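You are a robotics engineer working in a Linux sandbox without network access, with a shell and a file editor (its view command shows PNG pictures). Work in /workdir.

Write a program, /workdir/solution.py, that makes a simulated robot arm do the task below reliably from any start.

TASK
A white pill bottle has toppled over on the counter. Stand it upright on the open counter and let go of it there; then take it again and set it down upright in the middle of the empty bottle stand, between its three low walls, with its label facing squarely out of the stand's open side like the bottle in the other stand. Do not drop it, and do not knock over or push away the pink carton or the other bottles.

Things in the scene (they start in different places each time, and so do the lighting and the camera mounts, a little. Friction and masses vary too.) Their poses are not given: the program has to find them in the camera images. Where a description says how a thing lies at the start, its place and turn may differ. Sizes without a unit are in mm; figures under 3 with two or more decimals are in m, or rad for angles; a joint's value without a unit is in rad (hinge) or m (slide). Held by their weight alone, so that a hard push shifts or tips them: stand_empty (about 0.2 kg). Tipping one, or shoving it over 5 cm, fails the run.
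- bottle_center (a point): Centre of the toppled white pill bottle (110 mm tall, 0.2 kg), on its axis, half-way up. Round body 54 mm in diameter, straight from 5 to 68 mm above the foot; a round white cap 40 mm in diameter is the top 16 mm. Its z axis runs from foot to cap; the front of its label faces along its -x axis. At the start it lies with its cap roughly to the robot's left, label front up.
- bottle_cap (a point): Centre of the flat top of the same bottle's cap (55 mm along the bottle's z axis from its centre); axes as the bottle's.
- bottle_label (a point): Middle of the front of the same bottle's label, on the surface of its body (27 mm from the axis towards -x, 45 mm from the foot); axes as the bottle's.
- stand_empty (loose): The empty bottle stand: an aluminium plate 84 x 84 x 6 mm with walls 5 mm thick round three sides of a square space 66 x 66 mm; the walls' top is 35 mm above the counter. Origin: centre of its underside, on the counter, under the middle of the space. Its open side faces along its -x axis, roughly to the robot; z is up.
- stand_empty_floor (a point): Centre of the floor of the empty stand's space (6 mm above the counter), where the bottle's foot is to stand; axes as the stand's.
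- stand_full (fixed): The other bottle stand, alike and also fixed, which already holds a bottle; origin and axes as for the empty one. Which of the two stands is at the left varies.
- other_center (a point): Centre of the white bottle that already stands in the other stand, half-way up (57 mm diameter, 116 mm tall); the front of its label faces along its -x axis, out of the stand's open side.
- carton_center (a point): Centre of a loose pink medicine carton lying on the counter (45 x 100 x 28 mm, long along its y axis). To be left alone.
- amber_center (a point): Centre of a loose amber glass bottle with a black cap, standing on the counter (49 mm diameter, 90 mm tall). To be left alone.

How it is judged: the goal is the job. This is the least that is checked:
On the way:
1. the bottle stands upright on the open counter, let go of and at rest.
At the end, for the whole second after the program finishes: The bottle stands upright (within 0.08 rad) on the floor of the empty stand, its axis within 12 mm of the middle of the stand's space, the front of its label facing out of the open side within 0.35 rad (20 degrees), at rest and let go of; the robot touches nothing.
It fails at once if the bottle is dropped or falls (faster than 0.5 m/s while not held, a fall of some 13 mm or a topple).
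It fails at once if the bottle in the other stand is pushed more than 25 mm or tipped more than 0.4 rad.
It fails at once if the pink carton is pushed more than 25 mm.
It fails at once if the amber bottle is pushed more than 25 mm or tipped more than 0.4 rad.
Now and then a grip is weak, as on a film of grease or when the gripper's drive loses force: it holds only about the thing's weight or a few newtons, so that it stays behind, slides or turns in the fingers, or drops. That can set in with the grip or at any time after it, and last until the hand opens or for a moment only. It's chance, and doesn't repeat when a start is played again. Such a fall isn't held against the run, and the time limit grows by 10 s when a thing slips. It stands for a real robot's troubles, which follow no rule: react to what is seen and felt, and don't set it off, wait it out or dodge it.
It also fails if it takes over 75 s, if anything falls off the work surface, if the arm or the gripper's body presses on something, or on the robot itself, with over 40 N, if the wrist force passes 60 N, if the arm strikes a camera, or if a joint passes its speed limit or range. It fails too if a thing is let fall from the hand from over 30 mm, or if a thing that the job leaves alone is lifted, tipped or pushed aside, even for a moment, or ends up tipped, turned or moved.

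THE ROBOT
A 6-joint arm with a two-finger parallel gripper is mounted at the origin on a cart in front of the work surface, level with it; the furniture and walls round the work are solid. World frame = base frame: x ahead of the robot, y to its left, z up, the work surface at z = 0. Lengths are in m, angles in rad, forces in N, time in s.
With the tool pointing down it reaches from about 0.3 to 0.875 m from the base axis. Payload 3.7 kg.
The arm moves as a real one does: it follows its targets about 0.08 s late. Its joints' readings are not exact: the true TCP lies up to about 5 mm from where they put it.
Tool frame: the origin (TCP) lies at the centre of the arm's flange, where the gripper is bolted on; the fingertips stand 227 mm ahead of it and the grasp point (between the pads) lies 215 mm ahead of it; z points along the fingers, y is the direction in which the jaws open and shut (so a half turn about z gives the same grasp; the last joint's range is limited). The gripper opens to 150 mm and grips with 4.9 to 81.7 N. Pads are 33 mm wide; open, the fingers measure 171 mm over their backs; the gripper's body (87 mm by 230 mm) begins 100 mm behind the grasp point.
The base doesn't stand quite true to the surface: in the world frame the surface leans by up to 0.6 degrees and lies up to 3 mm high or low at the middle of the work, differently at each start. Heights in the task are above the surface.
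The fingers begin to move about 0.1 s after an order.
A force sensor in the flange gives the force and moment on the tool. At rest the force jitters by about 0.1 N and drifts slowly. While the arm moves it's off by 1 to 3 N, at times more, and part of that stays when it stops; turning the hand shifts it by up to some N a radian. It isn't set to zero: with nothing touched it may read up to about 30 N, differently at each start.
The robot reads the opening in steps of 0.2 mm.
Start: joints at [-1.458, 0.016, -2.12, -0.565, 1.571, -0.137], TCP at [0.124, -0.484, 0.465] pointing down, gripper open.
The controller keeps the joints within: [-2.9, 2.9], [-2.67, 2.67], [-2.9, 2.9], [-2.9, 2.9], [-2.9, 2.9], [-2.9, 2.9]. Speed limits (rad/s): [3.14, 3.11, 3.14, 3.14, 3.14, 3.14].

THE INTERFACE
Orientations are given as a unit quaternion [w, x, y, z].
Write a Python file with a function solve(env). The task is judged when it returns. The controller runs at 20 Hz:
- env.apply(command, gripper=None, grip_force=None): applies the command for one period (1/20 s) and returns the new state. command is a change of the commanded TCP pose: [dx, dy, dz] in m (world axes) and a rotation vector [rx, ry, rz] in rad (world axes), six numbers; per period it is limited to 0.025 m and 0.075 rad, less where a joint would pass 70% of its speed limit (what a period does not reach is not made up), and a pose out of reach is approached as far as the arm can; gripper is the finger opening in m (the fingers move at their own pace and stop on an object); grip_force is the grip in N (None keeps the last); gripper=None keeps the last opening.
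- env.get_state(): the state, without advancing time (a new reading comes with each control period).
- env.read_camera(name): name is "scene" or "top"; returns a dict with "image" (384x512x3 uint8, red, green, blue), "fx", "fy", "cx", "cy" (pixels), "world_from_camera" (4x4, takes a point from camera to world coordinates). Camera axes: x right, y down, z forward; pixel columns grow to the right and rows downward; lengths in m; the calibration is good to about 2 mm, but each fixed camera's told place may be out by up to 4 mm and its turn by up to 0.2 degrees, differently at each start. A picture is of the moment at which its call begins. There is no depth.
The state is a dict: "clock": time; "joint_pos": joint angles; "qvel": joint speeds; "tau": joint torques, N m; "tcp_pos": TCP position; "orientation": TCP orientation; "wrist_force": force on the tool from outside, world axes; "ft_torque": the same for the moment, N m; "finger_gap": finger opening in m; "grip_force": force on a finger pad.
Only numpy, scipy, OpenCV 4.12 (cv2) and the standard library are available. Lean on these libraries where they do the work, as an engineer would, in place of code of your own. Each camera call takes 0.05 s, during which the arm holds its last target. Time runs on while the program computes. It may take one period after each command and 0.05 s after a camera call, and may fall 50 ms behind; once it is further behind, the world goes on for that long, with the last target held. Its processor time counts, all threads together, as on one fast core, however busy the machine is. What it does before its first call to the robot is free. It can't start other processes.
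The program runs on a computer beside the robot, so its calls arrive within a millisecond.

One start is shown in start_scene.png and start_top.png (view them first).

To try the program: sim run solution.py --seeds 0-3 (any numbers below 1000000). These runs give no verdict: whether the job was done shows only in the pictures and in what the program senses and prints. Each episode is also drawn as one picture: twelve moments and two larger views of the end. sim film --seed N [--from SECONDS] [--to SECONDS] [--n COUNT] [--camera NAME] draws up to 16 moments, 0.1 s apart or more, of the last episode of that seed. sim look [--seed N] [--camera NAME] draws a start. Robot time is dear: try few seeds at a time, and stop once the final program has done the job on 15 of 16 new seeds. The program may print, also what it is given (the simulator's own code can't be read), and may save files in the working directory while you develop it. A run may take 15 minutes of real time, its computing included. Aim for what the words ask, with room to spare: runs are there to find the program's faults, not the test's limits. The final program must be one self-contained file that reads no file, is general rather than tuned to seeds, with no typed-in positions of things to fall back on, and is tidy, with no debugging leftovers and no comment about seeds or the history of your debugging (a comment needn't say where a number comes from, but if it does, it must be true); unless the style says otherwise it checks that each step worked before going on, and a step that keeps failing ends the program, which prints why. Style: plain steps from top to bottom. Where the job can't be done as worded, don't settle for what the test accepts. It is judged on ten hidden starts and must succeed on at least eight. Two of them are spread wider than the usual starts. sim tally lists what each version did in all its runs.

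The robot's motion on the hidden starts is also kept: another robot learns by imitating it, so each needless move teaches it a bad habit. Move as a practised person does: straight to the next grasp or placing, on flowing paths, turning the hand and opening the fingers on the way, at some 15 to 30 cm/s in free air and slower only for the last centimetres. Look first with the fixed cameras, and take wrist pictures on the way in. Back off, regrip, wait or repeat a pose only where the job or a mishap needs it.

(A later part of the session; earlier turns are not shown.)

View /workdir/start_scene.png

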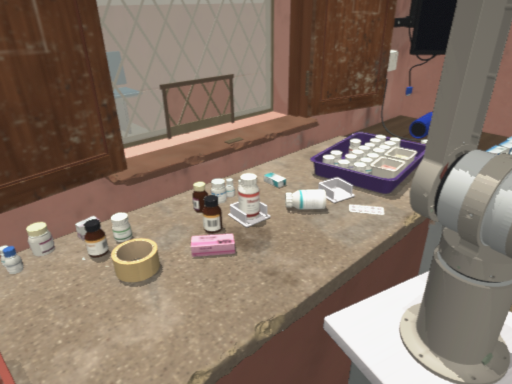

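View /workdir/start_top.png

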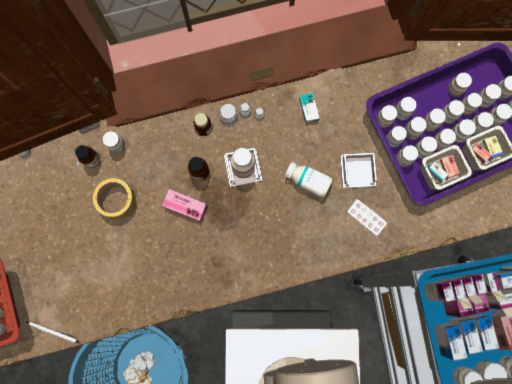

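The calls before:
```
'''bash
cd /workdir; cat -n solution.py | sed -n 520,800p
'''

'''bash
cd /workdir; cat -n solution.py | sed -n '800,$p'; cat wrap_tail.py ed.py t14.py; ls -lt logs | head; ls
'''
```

```text
   520	        _, shift = min(self.landmarks, key=lambda mark: distance(mark[0], near), default=(None, 0.0))
   521	        return View(shot, shift)
   522	
   523	    def add_landmark(self, side, parts, pose):
   524	        """Note by how much the scene camera misplaces a thing that the top camera has placed."""
   525	        seen, share = fit([(side, parts)], pose)
   526	        if share > 0.5:
   527	            told = side.shot["world_from_camera"][:3, 3]
   528	            self.landmarks.append((pose.pos, side.eye - told + pose.pos - seen.pos))
   529	
   530	
   531	# ---------------------------------------------------------------- planning
   532	
   533	def joints(hands):
   534	    """Joint angles for hand poses, and the centres of the two wrist joints."""
   535	    tool = tool_rotation(hands).as_matrix()
   536	    wrist = hands[:, :3] - (TOOL + FLANGE) * tool[..., 2]
   537	    q1 = heading(wrist.T) - np.arcsin(SIDESTEP / np.maximum(np.hypot(*wrist.T[:2]), SIDESTEP))
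   538	    out, left = towards(q1), towards(q1 + np.pi / 2)
   539	    q5 = np.arccos(np.clip(-np.vecdot(tool[..., 2], left), -0.9999, 0.9999))
   540	    forward = unit(tool[..., 2] + np.cos(q5)[:, None] * left)
   541	    link = np.cross(forward, left)
   542	    knuckle = wrist - WRIST * link
   543	    reach, height = np.vecdot(knuckle, out), knuckle[:, 2] - SHOULDER
   544	    bend = (reach ** 2 + height ** 2 - UPPER_ARM ** 2 - FOREARM ** 2) / (2 * UPPER_ARM * FOREARM)
   545	    q3 = -np.arccos(np.clip(bend, -1, 1))
   546	    q2 = np.arctan2(reach, height) + np.arctan2(FOREARM * np.sin(q3), UPPER_ARM + FOREARM * np.cos(q3))
   547	    q4 = np.arctan2(-forward[:, 2], np.vecdot(forward, out)) - q2 + q3
   548	    q6 = np.arctan2(-np.vecdot(tool[..., 0], np.cross(link, tool[..., 2])), np.vecdot(tool[..., 0], link))
   549	    unwound = q1 + np.pi - hands[:, 3]
   550	    return np.c_[q1, q2, q3, q4, q5, unwound + wrap(q6 - unwound)], wrist, knuckle
   551	
   552	
   553	def reachable(hands):
   554	    """Within the joints' ranges, off the singular poses, clear of the arm's own base and short of the window."""
   555	    q, wrist, knuckle = joints(hands)
   556	    from_base = np.linalg.norm(knuckle - np.minimum(knuckle[:, 2:], SHOULDER) * UP, axis=1)
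   557	    return ((abs(q) < JOINT_RANGE).all(1) & (q[:, 2] < -0.4) & (q[:, 4] > 0.36)
   558	            & (from_base > 0.175) & (wrist[:, 0] < 0.76))
   559	
   560	
   561	# A box, and a bulge that covers the fitting on the middle of its -x face.
   562	GRIPPER_BODY = np.vstack([block((-34, -11, 11, 34), np.linspace(-115, 115, 11), [-108]),
   563	                          block((-34, 34), np.linspace(-115, 115, 9), (-140, -175, -215)),
   564	                          block([-46], (-55, 55), (-104, -140)), block([-57], (-14, 14), (-100, -140))])
   565	
   566	
   567	def fingers(opening):
   568	    half = 500 * opening
   569	    return block((-16.5, 0, 16.5), (-half - 10.5, -half, half, half + 10.5), (12, -8, -30, -60))
   570	
   571	
   572	def placed(hands, points):
   573	    return points @ tool_rotation(hands).as_matrix().transpose(0, 2, 1) + hands[:, None, :3]
   574	
   575	
   576	def wrist_points(hands):
   577	    """Centres of balls of WRIST_RADIUS that cover the wrist."""
   578	    q, wrist, knuckle = joints(hands)
   579	    return np.stack([wrist, (wrist + knuckle) / 2, knuckle, knuckle - 0.1 * towards(q[:, 0] + np.pi / 2)], 1)
   580	
   581	
   582	def clearances(counter, hands, opening):
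   583	    """For each hand pose, the room round the fingers and the room round the gripper and wrist."""
   584	    body, wrist = (np.minimum(counter.clearance(points), points[..., 2]).min(1)
   585	                   for points in (placed(hands, GRIPPER_BODY), wrist_points(hands)))
   586	    return counter.clearance(placed(hands, fingers(opening))).min(1), np.minimum(body, wrist - WRIST_RADIUS)
   587	
   588	
   589	def hiding(hands, point, eye):
   590	    """A cost that grows as the gripper or wrist nears a camera's line of sight to a point."""
   591	    body, wrist = (np.linalg.norm(np.cross(points - point, unit(eye - point)), axis=-1).min(1)
   592	                   for points in (placed(hands, GRIPPER_BODY), wrist_points(hands)))
   593	    return np.clip(1 - np.minimum(body, wrist - WRIST_RADIUS) / 0.03, 0, 1) ** 2
   594	
   595	
   596	def crowding(counter, hands, opening):
   597	    """A cost that grows as the hand nears things, infinite where it cannot be."""
   598	    cost = np.full(len(hands), np.inf)
   599	    can = reachable(hands)
   600	    if can.any():
   601	        finger, body = clearances(counter, hands[can], opening)
   602	        cost[can] = np.where((finger > 0.002) & (body > 0.013),
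   603	                             np.maximum(1 - finger / 0.016, 0) ** 2 * 5 + np.maximum(1 - body / 0.03, 0) ** 2 * 4,
   604	                             np.inf)
   605	    return cost
   606	
   607	
   608	def cheapest(cost, count):
   609	    return np.argsort(cost)[:min(count, np.isfinite(cost).sum())]
   610	
   611	
   612	def is_clear(counter, knots, opening, margin, load=None):
   613	    """Whether the hand, and the bottle if it is held, keep this margin along straight legs through the knots."""
   614	    hands = np.vstack([np.linspace(a, b, 14) for a, b in zip(knots, knots[1:])])
   615	    if not reachable(hands).all() or np.min(clearances(counter, hands, opening)) < margin:
   616	        return False
   617	    if load is None:
   618	        return True
   619	    carried = placed(hands, load.of(np.vstack(BOTTLE)[::2]))
   620	    return min(counter.clearance(carried).min(), carried[..., 2].min()) >= margin
   621	
   622	
   623	def route(counter, start, goal, lift, drop, opening, load=None):
   624	    """The shortest clear way: straight up by `lift` or more, across, to `drop` or more above the goal.
   625	
   626	    Returns (hand pose, speed) legs, or None.
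   627	    """
   628	    aside = hand_poses(towards(heading(goal - start) + np.pi / 2), 0, 0)
   629	    ways = []
   630	    for extra, arch, bulge in block((0, 15, 35, 60, 90, 130), (0, 30, 70), (0, -40, 40, -80, 80)):
   631	        first = start + RISE * (lift + extra) * (lift > 0)
   632	        last = goal + RISE * (drop + extra) * (drop > 0)
   633	        ways.append(np.array([start, first, (first + last) / 2 + arch * RISE + bulge * aside, last, goal]))
   634	    for knots in sorted(ways, key=lambda knots: np.linalg.norm(np.diff(knots[:, :3], axis=0), axis=1).sum()):
   635	        if is_clear(counter, knots[1:4], opening, MARGIN - 0.002, load):
   636	            return list(zip(knots[1:4], (NEAR, FAST, FAST)))
   637	    return None
   638	
   639	
   640	def swing_round(counter, start, goal):
   641	    """A way to a new grasp for open fingers that stay astride the standing bottle, or None."""
   642	    for swing, rise, straighten in ((0.5, 0.5, 0), (0.5, 1, 0), (0.25, 1, 0), (0.1, 1, 0.1), (0.5, 1.3, 0.7)):
   643	        middle = start + (goal - start) * [swing, swing, rise, swing, swing, swing]
   644	        middle[4] *= 1 - straighten
   645	        if is_clear(counter, [0.9 * start + 0.1 * middle, middle, goal], OPENING, 0.014):
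   646	            return [(middle, NEAR)]
   647	    return None
   648	
   649	
   650	def side_grasps(counter, bottle, hand, tilts):
   651	    """Grasps across the lying bottle's body, leaning towards its cap, best first."""
   652	    tilt, along, half_turns = lattice(np.radians(tilts), (0.05, 0.042, 0.057, 0.033, 0.024), (-1, 0, 1, 2)).T
   653	    points = bottle.pos + along[:, None] * bottle.axis + 0.003 * UP
   654	    hands = hand_poses(points, heading(bottle.axis) + np.pi * half_turns, tilt * (-1) ** half_turns)
   655	    effort = abs(tilt - tilt[0]) + 20 * abs(along - 0.05) + 0.2 * abs(hands[:, 3] - hand[3])
   656	    openings, tightness = np.array([(OPENING, 0), (0.076, 0.25), (0.07, 0.8), (0.064, 2)]).T
   657	    costs = effort + tightness[:, None] + [crowding(counter, hands, opening) for opening in openings]
   658	    return [(hands[k], openings[costs[:, k].argmin()]) for k in cheapest(costs.min(0), 15)]
   659	
   660	
   661	def set_downs(counter, hand, bottle, upright):
   662	    """Hand poses that put the held bottle on open counter, upright or with its cap to the left, best first."""
   663	    jaw, ahead = jaw_axis(hand), towards(hand[3])
   664	    lean = np.arctan2(bottle.axis @ ahead, bottle.axis[2])
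   665	    swing = -lean if upright else np.copysign(np.pi / 2, lean) - lean
   666	    offset = spin(jaw, swing).apply(hand[:3] - bottle.centre) + UP * (CENTRE if upright else RADIUS)
   667	
   668	    spots = MAP[::6, ::6][counter.room[::6, ::6] > (0.07 if upright else 0.085)]
   669	    near_base = np.maximum(0.42 - np.hypot(*spots.T[:2]), 0)
   670	    travel = 4 * distance(spots, hand) + 2 * distance(spots, counter.stand.pos) + 10 * near_base
   671	    shortlist = np.argsort(travel)[np.arange(40) ** 2 // 4 % len(spots)]    # many near ones, a few far
   672	    spot, turn = lattice(shortlist, np.radians(np.arange(-180, 181, 15))).T
   673	    spot = spot.astype(int)
   674	    hands = hand_poses(spots[spot] + spin(UP, turn).apply(offset), hand[3] + turn, hand[4] + swing)
   675	    cost = travel[spot] + 0.15 * abs(turn) + crowding(counter, hands, OPENING)
   676	    if upright:    # the hand best leans right and a little back: that leaves both cameras a view
   677	        cost += wrap(hands[:, 3] + np.pi * (hands[:, 4] < 0) + np.radians(110)) ** 2
   678	    else:    # leave room for the next, leaning grasp
   679	        cost += wrap(hands[:, 3] + np.pi * (lean < 0) - np.pi / 2) ** 2
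   680	        cost += crowding(counter, hand_poses(hands[:, :3], hands[:, 3], np.copysign(0.7, lean)), OPENING)
   681	    return hands[cheapest(cost, 5)]
   682	
   683	
   684	def plan_carry(counter, hand, bottle, upright):
   685	    """The set-down pose for a held bottle and the way to just above it, or None."""
   686	    load = tool_pose(hand).inverse().then(bottle)
   687	    for goal in set_downs(counter, hand, bottle, upright):
   688	        way = route(counter, hand, goal, 0.045, 0.025, 2 * RADIUS, load)
   689	        if way:
   690	            return goal, way
   691	    return None
   692	
   693	
   694	def plan_pick(counter, hand, bottle):
   695	    """How to take the lying bottle so as to stand it up or, failing that, to lay it more handily."""
   696	    for upright, tilts in ((True, (45, 40, 50, 35, 30, 25, 20, 15, 10, 55, 60)), (False, (0, 15, -15, 30, -30))):
   697	        for grasp, opening in side_grasps(counter, bottle, hand, tilts):
   698	            way_in = route(counter, hand, grasp, 0, 0.07, opening)
   699	            carry = way_in and plan_carry(counter, grasp, bottle, upright)
   700	            if carry:
   701	                return grasp, opening, way_in, carry
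   702	    raise GiveUp("the fingers cannot get at the bottle where it lies")
   703	
   704	
   705	def into_stand(stand, hands, bottle):
   706	    """The hand poses that put an upright bottle, held from these poses, in the stand with its label out."""
   707	    turn = wrap(stand.facing - bottle.facing)
   708	    return np.c_[stand.pos + FLOOR * UP + spin(UP, turn).apply(hands[:, :3] - bottle.pos), hands[:, 3:] + [turn, 0, 0]]
   709	
   710	
   711	def tipping_shows(hands, eye):
   712	    """Whether a camera sees a bottle's tipping along the jaws' axis from the side, rather than end on."""
   713	    return abs(np.cos(heading((hands[..., :3] - eye).T) - hands[..., 3])) > 0.6
   714	
   715	
   716	def plan_cap_grasp(counter, hand, bottle, eyes):
   717	    """A grasp on the standing bottle's cap that leaves it in both cameras' sight over the stand, and the way there."""
   718	    turn, tilt = np.radians(lattice(np.arange(-270, 271, 15), (-45, -38, -30, 30, 38, 45)).T)
   719	    grasps = hand_poses(np.zeros(3), hand[3] + turn, tilt)
   720	    corner = placed(grasps, block((-16.5, 16.5), [0], [12]))
   721	    corner = corner[np.arange(len(turn)), corner[..., 2].argmin(1)]
   722	    grasps[:, :3] = bottle.pos + NECK * UP - corner    # the pads' lowest corner goes to the neck
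   723	    goals = into_stand(counter.stand, grasps, bottle)
   724	    hover, foot = goals + HOVER * RISE, counter.stand.pos + (FLOOR + HOVER) * UP
   725	    cost = (0.3 * abs(turn) + 0.3 * abs(tilt - hand[4]) + 2 * np.maximum(abs(joints(goals)[0][:, 5]) - 2.2, 0)
   726	            + 5 * hiding(hover, foot + 2 * CENTRE * UP, eyes["top"])
   727	            + 5 * hiding(hover, foot + CENTRE * UP, eyes["scene"])
   728	            + 0.6 * ~tipping_shows(grasps, eyes["scene"])
   729	            + crowding(counter, grasps, OPENING) + crowding(counter, goals, OPENING))
   730	    for k in cheapest(cost, 12):
   731	        if distance(hand, bottle.pos) > 0.02:
   732	            way = route(counter, hand, grasps[k], 0, 0.05, OPENING)
   733	        else:
   734	            way = swing_round(counter, hand, grasps[k]) or route(counter, hand, grasps[k], 0.09, 0.03, OPENING)
   735	        if way and plan_delivery(counter, grasps[k], bottle):
   736	            return grasps[k], way
   737	    raise GiveUp("the hand cannot get at the standing bottle")
   738	
   739	
   740	def plan_delivery(counter, hand, bottle):
   741	    """The way for a bottle held by its cap to just above the stand, or None."""
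   742	    level, plumb = levelled(hand, bottle)
   743	    goal = into_stand(counter.stand, level[None], plumb)[0]
   744	    load = tool_pose(hand).inverse().then(bottle)
   745	    way = route(counter, hand, goal, FLOOR + HOVER - bottle.pos[2], HOVER, CAP_WIDTH, load)
   746	    return way and way + [(goal + HOVER * RISE, NEAR)]
   747	
   748	
   749	# ---------------------------------------------------------------- moving
   750	
   751	class Arm:
   752	    def __init__(self, env):
   753	        self.env = env
   754	        self.state = env.get_state()
   755	        self.target = Pose(Rotation.from_quat(self.state["orientation"], scalar_first=True), self.state["tcp_pos"])
   756	        q = self.state["joint_pos"]
   757	        self.own_hand = hand_poses(self.target.of(TOOL * UP), q[0] + np.pi - q[5], 0)
   758	        self.offset = np.zeros(6)    # from the arm's own idea of the hand to the top camera's
   759	        self.held_width = None
   760	        self.forces = [self.state["wrist_force"]] * 10
   761	
   762	    @property
   763	    def hand(self):
   764	        return self.own_hand + self.offset
   765	
   766	    def step(self, hand, opening=None):
   767	        """Aim at a hand pose for one period, watching the grip."""
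   768	        self.own_hand = hand - self.offset
   769	        rot = tool_rotation(hand)
   770	        target = Pose(rot, self.own_hand[:3] - rot.apply(TOOL * UP))
   771	        command = np.r_[target.pos - self.target.pos, (rot * self.target.rot.inv()).as_rotvec()]
   772	        self.state, self.target = self.env.apply(command, gripper=opening, grip_force=GRIP), target
   773	        self.forces = self.forces[1:] + [self.state["wrist_force"]]
   774	        if self.held_width and self.state["finger_gap"] < self.held_width - 0.004:
   775	            raise Mishap("the bottle slipped in the fingers")
   776	
   777	    def pause(self, periods):
   778	        for _ in range(periods):
   779	            self.step(self.hand)
   780	
   781	    def move(self, legs, opening=None, limit=BUMP):
   782	        """Flow through (hand pose, speed) legs; returns whether a push stopped the hand.
   783	
   784	        At the BUMP limit a push from any side counts, at a lower one only a push from below.
   785	        """
   786	        for hand in self.timed(legs):
   787	            self.step(hand, opening)
   788	            push = self.forces[-1] - np.median(self.forces[:6], axis=0)
   789	            if (push[2] if limit < BUMP else np.linalg.norm(push)) > limit:
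   790	                self.yield_to(push)
   791	                return True
   792	        return False
   793	
   794	    def travel(self, legs, opening=None, limit=BUMP):
   795	        if self.move(legs, opening, limit):
   796	            raise Mishap("the hand bumped into something")
   797	
   798	    def yield_to(self, push):
   799	        """Aim at where the hand is, rather than on into what stopped it."""
   800	        rot = Rotation.from_quat(self.state["orientation"], scalar_first=True)
```

```text
   800	        rot = Rotation.from_quat(self.state["orientation"], scalar_first=True)
   801	        here = self.state["tcp_pos"] + rot.apply(TOOL * UP) + self.offset[:3]
   802	        self.step(np.r_[here + 0.0003 * unit(push), self.hand[3:]])
   803	
   804	    def timed(self, legs):
   805	        """One hand pose per period along the legs, with the corners, start and stop rounded off."""
   806	        knots, times = [self.hand], [0.0]
   807	        for goal, speed in legs:
   808	            hands = np.linspace(knots[-1], goal, 12)
   809	            q, wrist, _ = joints(hands)
   810	            change = goal - knots[-1]
   811	            times.append(times[-1] + max(
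   812	                np.linalg.norm(change[:3]) / speed, np.linalg.norm(change[3:]) / TURN_RATE, 1e-6,
   813	                11 * np.linalg.norm(np.diff(wrist, axis=0), axis=1).max() / 0.42,
   814	                11 * abs(np.diff(q, axis=0)).max() / 1.8))
   815	            knots.append(goal)
   816	        window = np.hanning(10)[1:-1]
   817	        ticks = np.arange(2 - len(window), np.ceil(times[-1] / PERIOD) + len(window)) * PERIOD
   818	        return np.stack([np.convolve(np.interp(ticks, times, c), window / window.sum(), "valid")
   819	                         for c in np.transpose(knots)], 1)
   820	
   821	    def grip(self, width):
   822	        """Close the fingers and check that they firmly hold something of this width."""
   823	        for _ in range(3):
   824	            for k in range(30):
   825	                gap = self.state["finger_gap"]
   826	                self.step(self.hand, 0.0)
   827	                if k > 3 and gap - self.state["finger_gap"] < 0.0003:
   828	                    break
   829	            if abs(self.state["finger_gap"] - width) > 0.005:
   830	                raise Mishap("the fingers did not close on the bottle")
   831	            if self.state["grip_force"] > GRIP / 2:
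   832	                self.held_width = self.state["finger_gap"]
   833	                return
   834	            print("The grip is weak; taking hold again.")
   835	            self.release(width + 0.02)
   836	        raise GiveUp("the gripper has no force")
   837	
   838	    def release(self, opening=OPENING):
   839	        self.held_width = None
   840	        for _ in range(30):
   841	            self.step(self.hand, opening)
   842	            if self.state["finger_gap"] > opening - 0.008:
   843	                return
   844	        raise GiveUp("the fingers do not open")
   845	
   846	    def lower(self, goal, way=()):
   847	        """Come down until the load touches a surface expected at `goal`; returns how far short it stopped."""
   848	        above = goal + RISE * min(0.007, self.hand[2] - goal[2])
   849	        self.move([*way, (above, SLOW), (goal - 0.009 * RISE, CREEP)], limit=TOUCH)
   850	        return self.hand[2] - goal[2]
   851	
   852	    def learn_offset(self, bottle):
   853	        """The jaws have centred the bottle, so it shows where the hand is along their axis."""
   854	        jaw = jaw_axis(self.hand)
   855	        self.offset[:3] += jaw * ((bottle.centre - self.hand[:3]) @ jaw)
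   856	
   857	
   858	# ---------------------------------------------------------------- the steps
   859	
   860	def survey(arm, cameras):
   861	    """Find the stands and the bottle and map the counter, while the arm is out of the way."""
   862	    top, side = cameras.look(arm.hand[:3])
   863	    stand, full_stand = find_stands(top)
   864	    bottle = find_lying(top)
   865	    if bottle is None:
   866	        raise GiveUp("the toppled bottle was not found")
   867	    bottle = read_label(top, bottle)
   868	    for parts, pose in ((BOTTLE, bottle), (STAND, stand)):
   869	        cameras.add_landmark(side, parts, pose)
   870	
   871	    # Until the hand has been seen: the cameras are equally good across the scene camera's line
   872	    # of sight, and the top one is the better along it.
   873	    shift, across = cameras.aligned(side.shot, bottle.pos).eye - side.eye, side.across(bottle.pos)
   874	    arm.offset[:3] = 0.2 * shift + 0.3 * across * (shift @ across)
   875	    return Counter(top, side, stand, full_stand, bottle), bottle
   876	
   877	
   878	def see_in_hand(sights, hand, expected, enough):
   879	    """The held bottle's pose: near the expected one, or else turned and slid down in the fingers."""
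   880	    jaw, views = jaw_axis(hand), [view for view, _ in sights]
   881	    bottle, share = fit(sights, expected, np.eye(3), jaw, (5, 2.5, 1.5))
   882	    if share > 0.6 or (share > enough and shows_band(views, bottle)):
   883	        return bottle
   884	    best, best_share = None, 0.3
   885	    for turn, sag in lattice(np.radians(np.arange(-90, 91, 18)), (0, 0.012, 0.024)):
   886	        bottle, share = fit(sights, expected.moved(-sag * UP, turn * jaw), np.eye(3), jaw, (4, 1.5))
   887	        if share > best_share and (share > 0.5 or shows_band(views, bottle)):
   888	            best, best_share = bottle, share
   889	    if best is None:
   890	        raise Mishap("the bottle cannot be seen in the hand")
   891	    return best
   892	
   893	
   894	def see_standing(top, side, counter, expected):
   895	    """The bottle standing near where it was let go."""
   896	    bottle, share = fit([(top, CAP_TOP)], expected)
   897	    if share < 0.45:    # the cap is hidden or in deep shadow
   898	        bottle, share = fit([(top, BOTTLE), (side, BOTTLE)], expected)
   899	    seen, side_share = fit([(side, BOTTLE)], bottle, reaches=(2, 1.5))
   900	    if share < 0.3 or not (side_share > 0.5 or shows_band([side], seen) or counter.hides_label(side, bottle)):
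   901	        raise Mishap("the bottle is not standing where it was put")
   902	    return bottle
   903	
   904	
   905	def see_over_stand(top, side, hand, expected):
   906	    """The pose of the bottle held by its cap: its place from above, its lean and label from the side."""
   907	    bottle = see_in_hand([(top, CAP_TOP), (side, BOTTLE)], hand, expected, 0.3)
   908	    leaning, _ = fit([(side, BOTTLE)], bottle, [side.across(bottle.pos), UP], jaw_axis(hand), (2.5, 1.5))
   909	    rot = leaning.rot if leaning.axis @ expected.axis < np.cos(0.04) else expected.rot    # less may be shadow
   910	    bottle = Pose(rot, bottle.centre - rot.apply(CENTRE * UP))
   911	    seen, share = fit([(top, CAP_TOP)], bottle)
   912	    return read_label(side, seen if share > 0.45 else bottle)
   913	
   914	
   915	def pick_up(arm, counter, bottle):
   916	    """Take the lying bottle across its body; returns the plan for setting it down."""
   917	    grasp, opening, way, carry = plan_pick(counter, arm.hand, bottle)
   918	    if clearances(counter, grasp[None], opening)[0][0] > 0.012 and opening == OPENING:
   919	        arm.travel(way + [(grasp + 0.012 * RISE, NEAR), (grasp, SLOW)], opening)
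   920	    else:    # a fingertip might land on something
   921	        arm.travel(way + [(grasp + 0.045 * RISE, NEAR), (grasp + 0.033 * RISE, SLOW)], opening)
   922	        arm.travel([(grasp, CREEP)], limit=TOUCH)
   923	    arm.grip(2 * RADIUS)
   924	    return carry
   925	
   926	
   927	def stand_up(arm, cameras, counter, bottle):
   928	    """Take the lying bottle, turn it upright, set it on open counter and let go."""
   929	    goal, way = pick_up(arm, counter, bottle)
   930	    for _ in range(3):
   931	        load = tool_pose(arm.hand).inverse().then(bottle)
   932	        arm.travel(way + [(goal + 0.025 * RISE, NEAR)])
   933	        expected = tool_pose(arm.hand).then(load)
   934	        top, side = cameras.look(expected.pos)
   935	        bottle = see_in_hand([(top, BOTTLE), (side, BOTTLE)], arm.hand, expected, 0.5)
   936	        if bottle.axis @ expected.axis > np.cos(0.12):
   937	            break
   938	        print("The bottle has turned in the fingers; levelling it.")
   939	        carry = plan_carry(counter, arm.hand, bottle, True) or plan_carry(counter, arm.hand, bottle, False)
   940	        if carry is None:
   941	            raise Mishap("the bottle cannot be levelled")
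   942	        goal, way = carry
   943	    else:
   944	        raise Mishap("the bottle keeps turning in the fingers")
   945	
   946	    arm.lower(arm.hand - RISE * bottle.of(np.vstack(BOTTLE))[:, 2].min())
   947	    arm.release()
   948	    if not bottle.upright:
   949	        raise Mishap("the bottle had to be laid down again")
   950	    top, side = cameras.look(bottle.pos)
   951	    bottle = see_standing(top, side, counter, standing(bottle.centre * [1, 1, 0], bottle.facing))
   952	    arm.learn_offset(bottle)
   953	    return bottle
   954	
   955	
   956	def take_by_cap(arm, cameras, counter, bottle):
   957	    """Take the standing bottle by its cap; returns its pose in the fingers, which may tip it a little."""
   958	    grasp, way = plan_cap_grasp(counter, arm.hand, bottle, cameras.eyes)
   959	    arm.travel(way + [(grasp, NEAR)], OPENING)
   960	    arm.grip(CAP_WIDTH)
   961	    side, jaw = cameras.side(bottle.pos), jaw_axis(grasp)
   962	    if tipping_shows(grasp, side.eye):
   963	        tipped, share = fit([(side, BOTTLE)], bottle, [jaw, UP], towards(grasp[3]))
   964	        if share > 0.4:
   965	            return Pose(tipped.rot, bottle.pos)
   966	    return bottle
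   967	
   968	
   969	def put_in_stand(arm, cameras, counter, bottle):
   970	    """Carry the held bottle over the stand, square it up there by sight, set it down and let go."""
   971	    load = tool_pose(arm.hand).inverse().then(bottle)
   972	    way = plan_delivery(counter, arm.hand, bottle)
   973	    if way is None:
   974	        raise Mishap("there is no clear way to the stand")
   975	    for _ in range(4):
   976	        arm.travel(way)
   977	        top, side = cameras.look(counter.stand.pos)
   978	        bottle = see_over_stand(top, side, arm.hand, tool_pose(arm.hand).then(load))
   979	        load = tool_pose(arm.hand).inverse().then(bottle)
   980	
   981	        level, bottle = levelled(arm.hand, bottle)
   982	        goal = into_stand(counter.stand, level[None], bottle)[0]
   983	        if crowding(counter, goal[None], OPENING)[0] == np.inf:    # the rest of the turn needs a fresh grasp
   984	            goal = into_stand(standing(counter.stand.pos, bottle.facing), level[None], bottle)[0]
   985	        way = [(goal + HOVER * RISE, NEAR)]
   986	        if np.linalg.norm(goal[3:] - arm.hand[3:]) > 0.3:
   987	            continue
   988	        if arm.lower(goal, [(goal + (HOVER - 0.012) * RISE, NEAR / 2)]) < 0.012:
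   989	            arm.release()
   990	            return standing(counter.stand.pos + FLOOR * UP, tool_pose(arm.hand).then(load).facing)
   991	        print("The bottle met a wall of the stand; lining it up again.")
   992	        counter.find_stand_again(cameras.look(counter.stand.pos)[0])
   993	    raise Mishap("the bottle would not go into the stand")
   994	
   995	
   996	def check_placed(arm, cameras, counter, bottle):
   997	    """Draw the hand back and see how the bottle stands."""
   998	    arm.travel([(arm.hand + hand_poses(0.06 * unit(UP - tool_pose(arm.hand).axis), 0, 0), NEAR)])
   999	    top, side = cameras.look(counter.stand.pos)
  1000	    counter.find_stand_again(top)
  1001	    bottle = see_standing(top, side, counter, bottle)
  1002	    return bottle if counter.hides_label(side, bottle) else read_label(side, bottle)
  1003	
  1004	
  1005	def is_done(counter, bottle):
  1006	    return (bottle.upright and distance(bottle.pos, counter.stand.pos) < 0.009
  1007	            and abs(wrap(bottle.facing - counter.stand.facing)) < 0.14)
  1008	
  1009	
  1010	def look_again(arm, cameras, counter):
  1011	    """After a mishap: put down what is still held, draw aside, and find the bottle once it is at rest."""
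  1012	    arm.held_width = None
  1013	    arm.pause(3)
  1014	    if arm.state["finger_gap"] > 0.02 and arm.state["grip_force"] > 1:
  1015	        lowest = placed(arm.hand[None], fingers(0))[..., 2].min()
  1016	        arm.move([(arm.hand - RISE * (lowest - 0.012), 2 * CREEP)], limit=TOUCH)
  1017	    arm.release()
  1018	    clear = arm.hand + RISE * max(0.19 - arm.hand[2], 0.02)
  1019	    aside = hand_poses(0.47 * towards(-0.7) + (TROLLEY_HIGH + 0.06) * UP, np.clip(arm.hand[3], 1, 4), 0)
  1020	    arm.move([(clear, NEAR), (aside, FAST)])
  1021	
  1022	    last = None
  1023	    for _ in range(12):
  1024	        top, side = cameras.look(counter.stand.pos)
  1025	        bottle = find_standing(top, side, counter) or find_lying(top)
  1026	        if bottle is not None and last is not None and distance(bottle.centre, last.centre) < 0.0015:
  1027	            counter.find_stand_again(top)
  1028	            return read_label(side if bottle.upright else top, bottle)
  1029	        last = bottle
  1030	        arm.pause(3)
  1031	    raise GiveUp("the bottle was not found standing or lying at rest")
  1032	
  1033	
  1034	def do_job(env):
  1035	    arm, cameras = Arm(env), Cameras(env)
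  1036	    counter, bottle = survey(arm, cameras)
  1037	    for _ in range(TRIES):
  1038	        try:
  1039	            if not bottle.upright:
  1040	                bottle = stand_up(arm, cameras, counter, bottle)
  1041	            bottle = take_by_cap(arm, cameras, counter, bottle)
  1042	            bottle = put_in_stand(arm, cameras, counter, bottle)
  1043	            bottle = check_placed(arm, cameras, counter, bottle)
  1044	        except Mishap as mishap:
  1045	            print(f"Looking again: {mishap}.")
  1046	            bottle = look_again(arm, cameras, counter)
  1047	        if is_done(counter, bottle):
  1048	            return
  1049	        if arm.state["clock"] > LAST_START:
  1050	            raise GiveUp("there is no time for another try")
  1051	    raise GiveUp(f"the bottle is not properly in the stand after {TRIES} tries")
  1052	
  1053	
  1054	def solve(env):
  1055	    try:
  1056	        do_job(env)
  1057	        print("The bottle stands in the stand, label out.")
  1058	    except GiveUp as reason:
  1059	        print(f"Stopped: {reason}.")

# ---- development wrapper
import pickle as _pk, time as _t, os as _os
_solve=solve
np.set_printoptions(precision=4,suppress=True,linewidth=170)
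class _Env:
    def __init__(s,e): s.e=e; s.log=[]; s.pics=[]; s.hook=None
    def get_state(s): return s.e.get_state()
    def apply(s,c,gripper=None,grip_force=None):
        if s.hook: gripper,grip_force=s.hook(s,gripper,grip_force)
        st=s.e.apply(c,gripper=gripper,grip_force=grip_force); s.log.append((st,np.array(c),gripper)); return st
    def read_camera(s,n):
        r=s.e.read_camera(n); s.pics.append((s.e.get_state(),n,r)); return r
_E=None
def _now(): return '%5.2f'%_E.get_state()['clock']
def _d(b): return 'pos %s axis %s facing %.3f'%(b.pos,b.axis,b.facing) if isinstance(b,Pose) else str(b)
def _trace(name):
    f=globals()[name]
    def g(*a,**k):
        _E.stage=name
        r=f(*a,**k); print(_now(),name,_d(r) if name!='survey' else _d(r[1])+' STAND '+_d(r[0].stand)); return r
    globals()[name]=g
for _n in ('survey','stand_up','take_by_cap','put_in_stand','check_placed','look_again','see_in_hand'): _trace(_n)
_lo=Arm.learn_offset
def _learn(s,b): _lo(s,b); print('      offset',s.offset[:3]*1000)
Arm.learn_offset=_learn
_lw=Arm.lower
def _lower(s,*a): r=_lw(s,*a); print(_now(),'lower short by %.1f mm'%(r*1000),'hand',s.hand); return r
Arm.lower=_lower
_gr=Arm.grip
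def _grip(s,w):
    try: _gr(s,w)
    finally: print(_now(),'grip gap %.4f force %.1f'%(s.state['finger_gap'],s.state['grip_force']),'hand',s.hand); _E.grips=getattr(_E,'grips',[])+[s.state['clock']]
Arm.grip=_grip
_rl=read_label
def read_label(v,b):
    r=_rl(v,b); print('      label turned %.3f'%((r.rot*b.rot.inv()).as_rotvec()@b.axis)); return r
_dj=is_done
def is_done(c,b):
    print('      vs stand: d',(b.pos-c.stand.pos)*1000,'yaw %.3f'%wrap(b.facing-c.stand.facing)); return _dj(c,b)
_fit=fit
_last=[0]
def fit(*a,**k):
    r=_fit(*a,**k)
    if getattr(_E,'stage','') in ('see_in_hand','check_placed') and len(k)+len(a)>0: _sh.append(round(float(r[1]),2))
    return r
_sh=[]
def solve(env):
    global _E
    _E=_Env(env); _E.hook=globals().get('_HOOK')
    try: _solve(_E)
    finally:
        print('end',_now(),'shares',_sh[:20]); fn='/workdir/logs/%d_%d.pkl'%(_t.time(),_os.getpid()); print(fn)
        _pk.dump((_E.log,_E.pics),open(fn,'wb'))
s=open('/workdir/solution.py').read()
def sub(a,b,new):
    global s
    i=s.index(a); j=s.index(b,i); s=s[:i]+new+s[j:]
def rep(a,b):
    global s
    assert a in s,a
    s=s.replace(a,b)
def save(): open('/workdir/solution.py','w').write(s)
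from solution import *
import pickle,glob
D=[pickle.load(open(f'data/s{i}.pkl','rb')) for i in range(12)]
for f in glob.glob('logs/*'):
    p=pickle.load(open(f,'rb'))[1]; D.append({'scene':p[0][2],'top':p[1][2]})
for d in D:
    top,side=View(d['top']),View(d['scene']); st,fs=find_stands(top); o=[]
    for k in (0,1,-1):
        g=st.moved(turn=UP*k*np.pi/2); a,sa=fit([(top,STAND)],g,turns=UP); b,sb=fit([(side,STAND)],a)
        o.append((round(float(sa),2),round(float(sb),2)))
    L=[]
    for k in range(4):
        g=st.moved(turn=UP*k*np.pi/2); P=top.project(g.of(block(np.arange(-38,-25,1),np.linspace(-22,22,9),[20]))); v=sample(top.rgb[...,1],P).reshape(13,9).mean(1)
        P=top.project(g.of(block(np.arange(-40,-24,1),np.linspace(-20,20,9),[6]))); v=sample(top.rgb[...,1],P).reshape(16,9).mean(1); L.append(int(np.ptp(v)))
    print(round(st.facing,2),o,L)
total 9468
-rw-r--r-- 1 agent agent 9692464 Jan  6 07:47 1799221663_2692.pkl
a.py
b.py
c.py
col.py
d.py
data
dev.py
dev2.py
ed.py
ends.py
grab.py
kin.py
logs
m_scene.png
m_top.png
mk.sh
mont.py
o0.txt
o1.txt
o2.txt
o3.txt
p.png
pics
probe.py
prof
q.png
r1.txt
rect.png
show.py
solution.py
spin_tail.py
start_scene.png
start_top.png
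t1.py
t10.py
t11.py
t12.py
t13.py
t14.py
t2.py
t3.py
t4.py
t5.py
t6.py
t7.py
t8.py
t9.py
trk_tail.py
vis.py
wrap_tail.py
z.py
zoom.png
```

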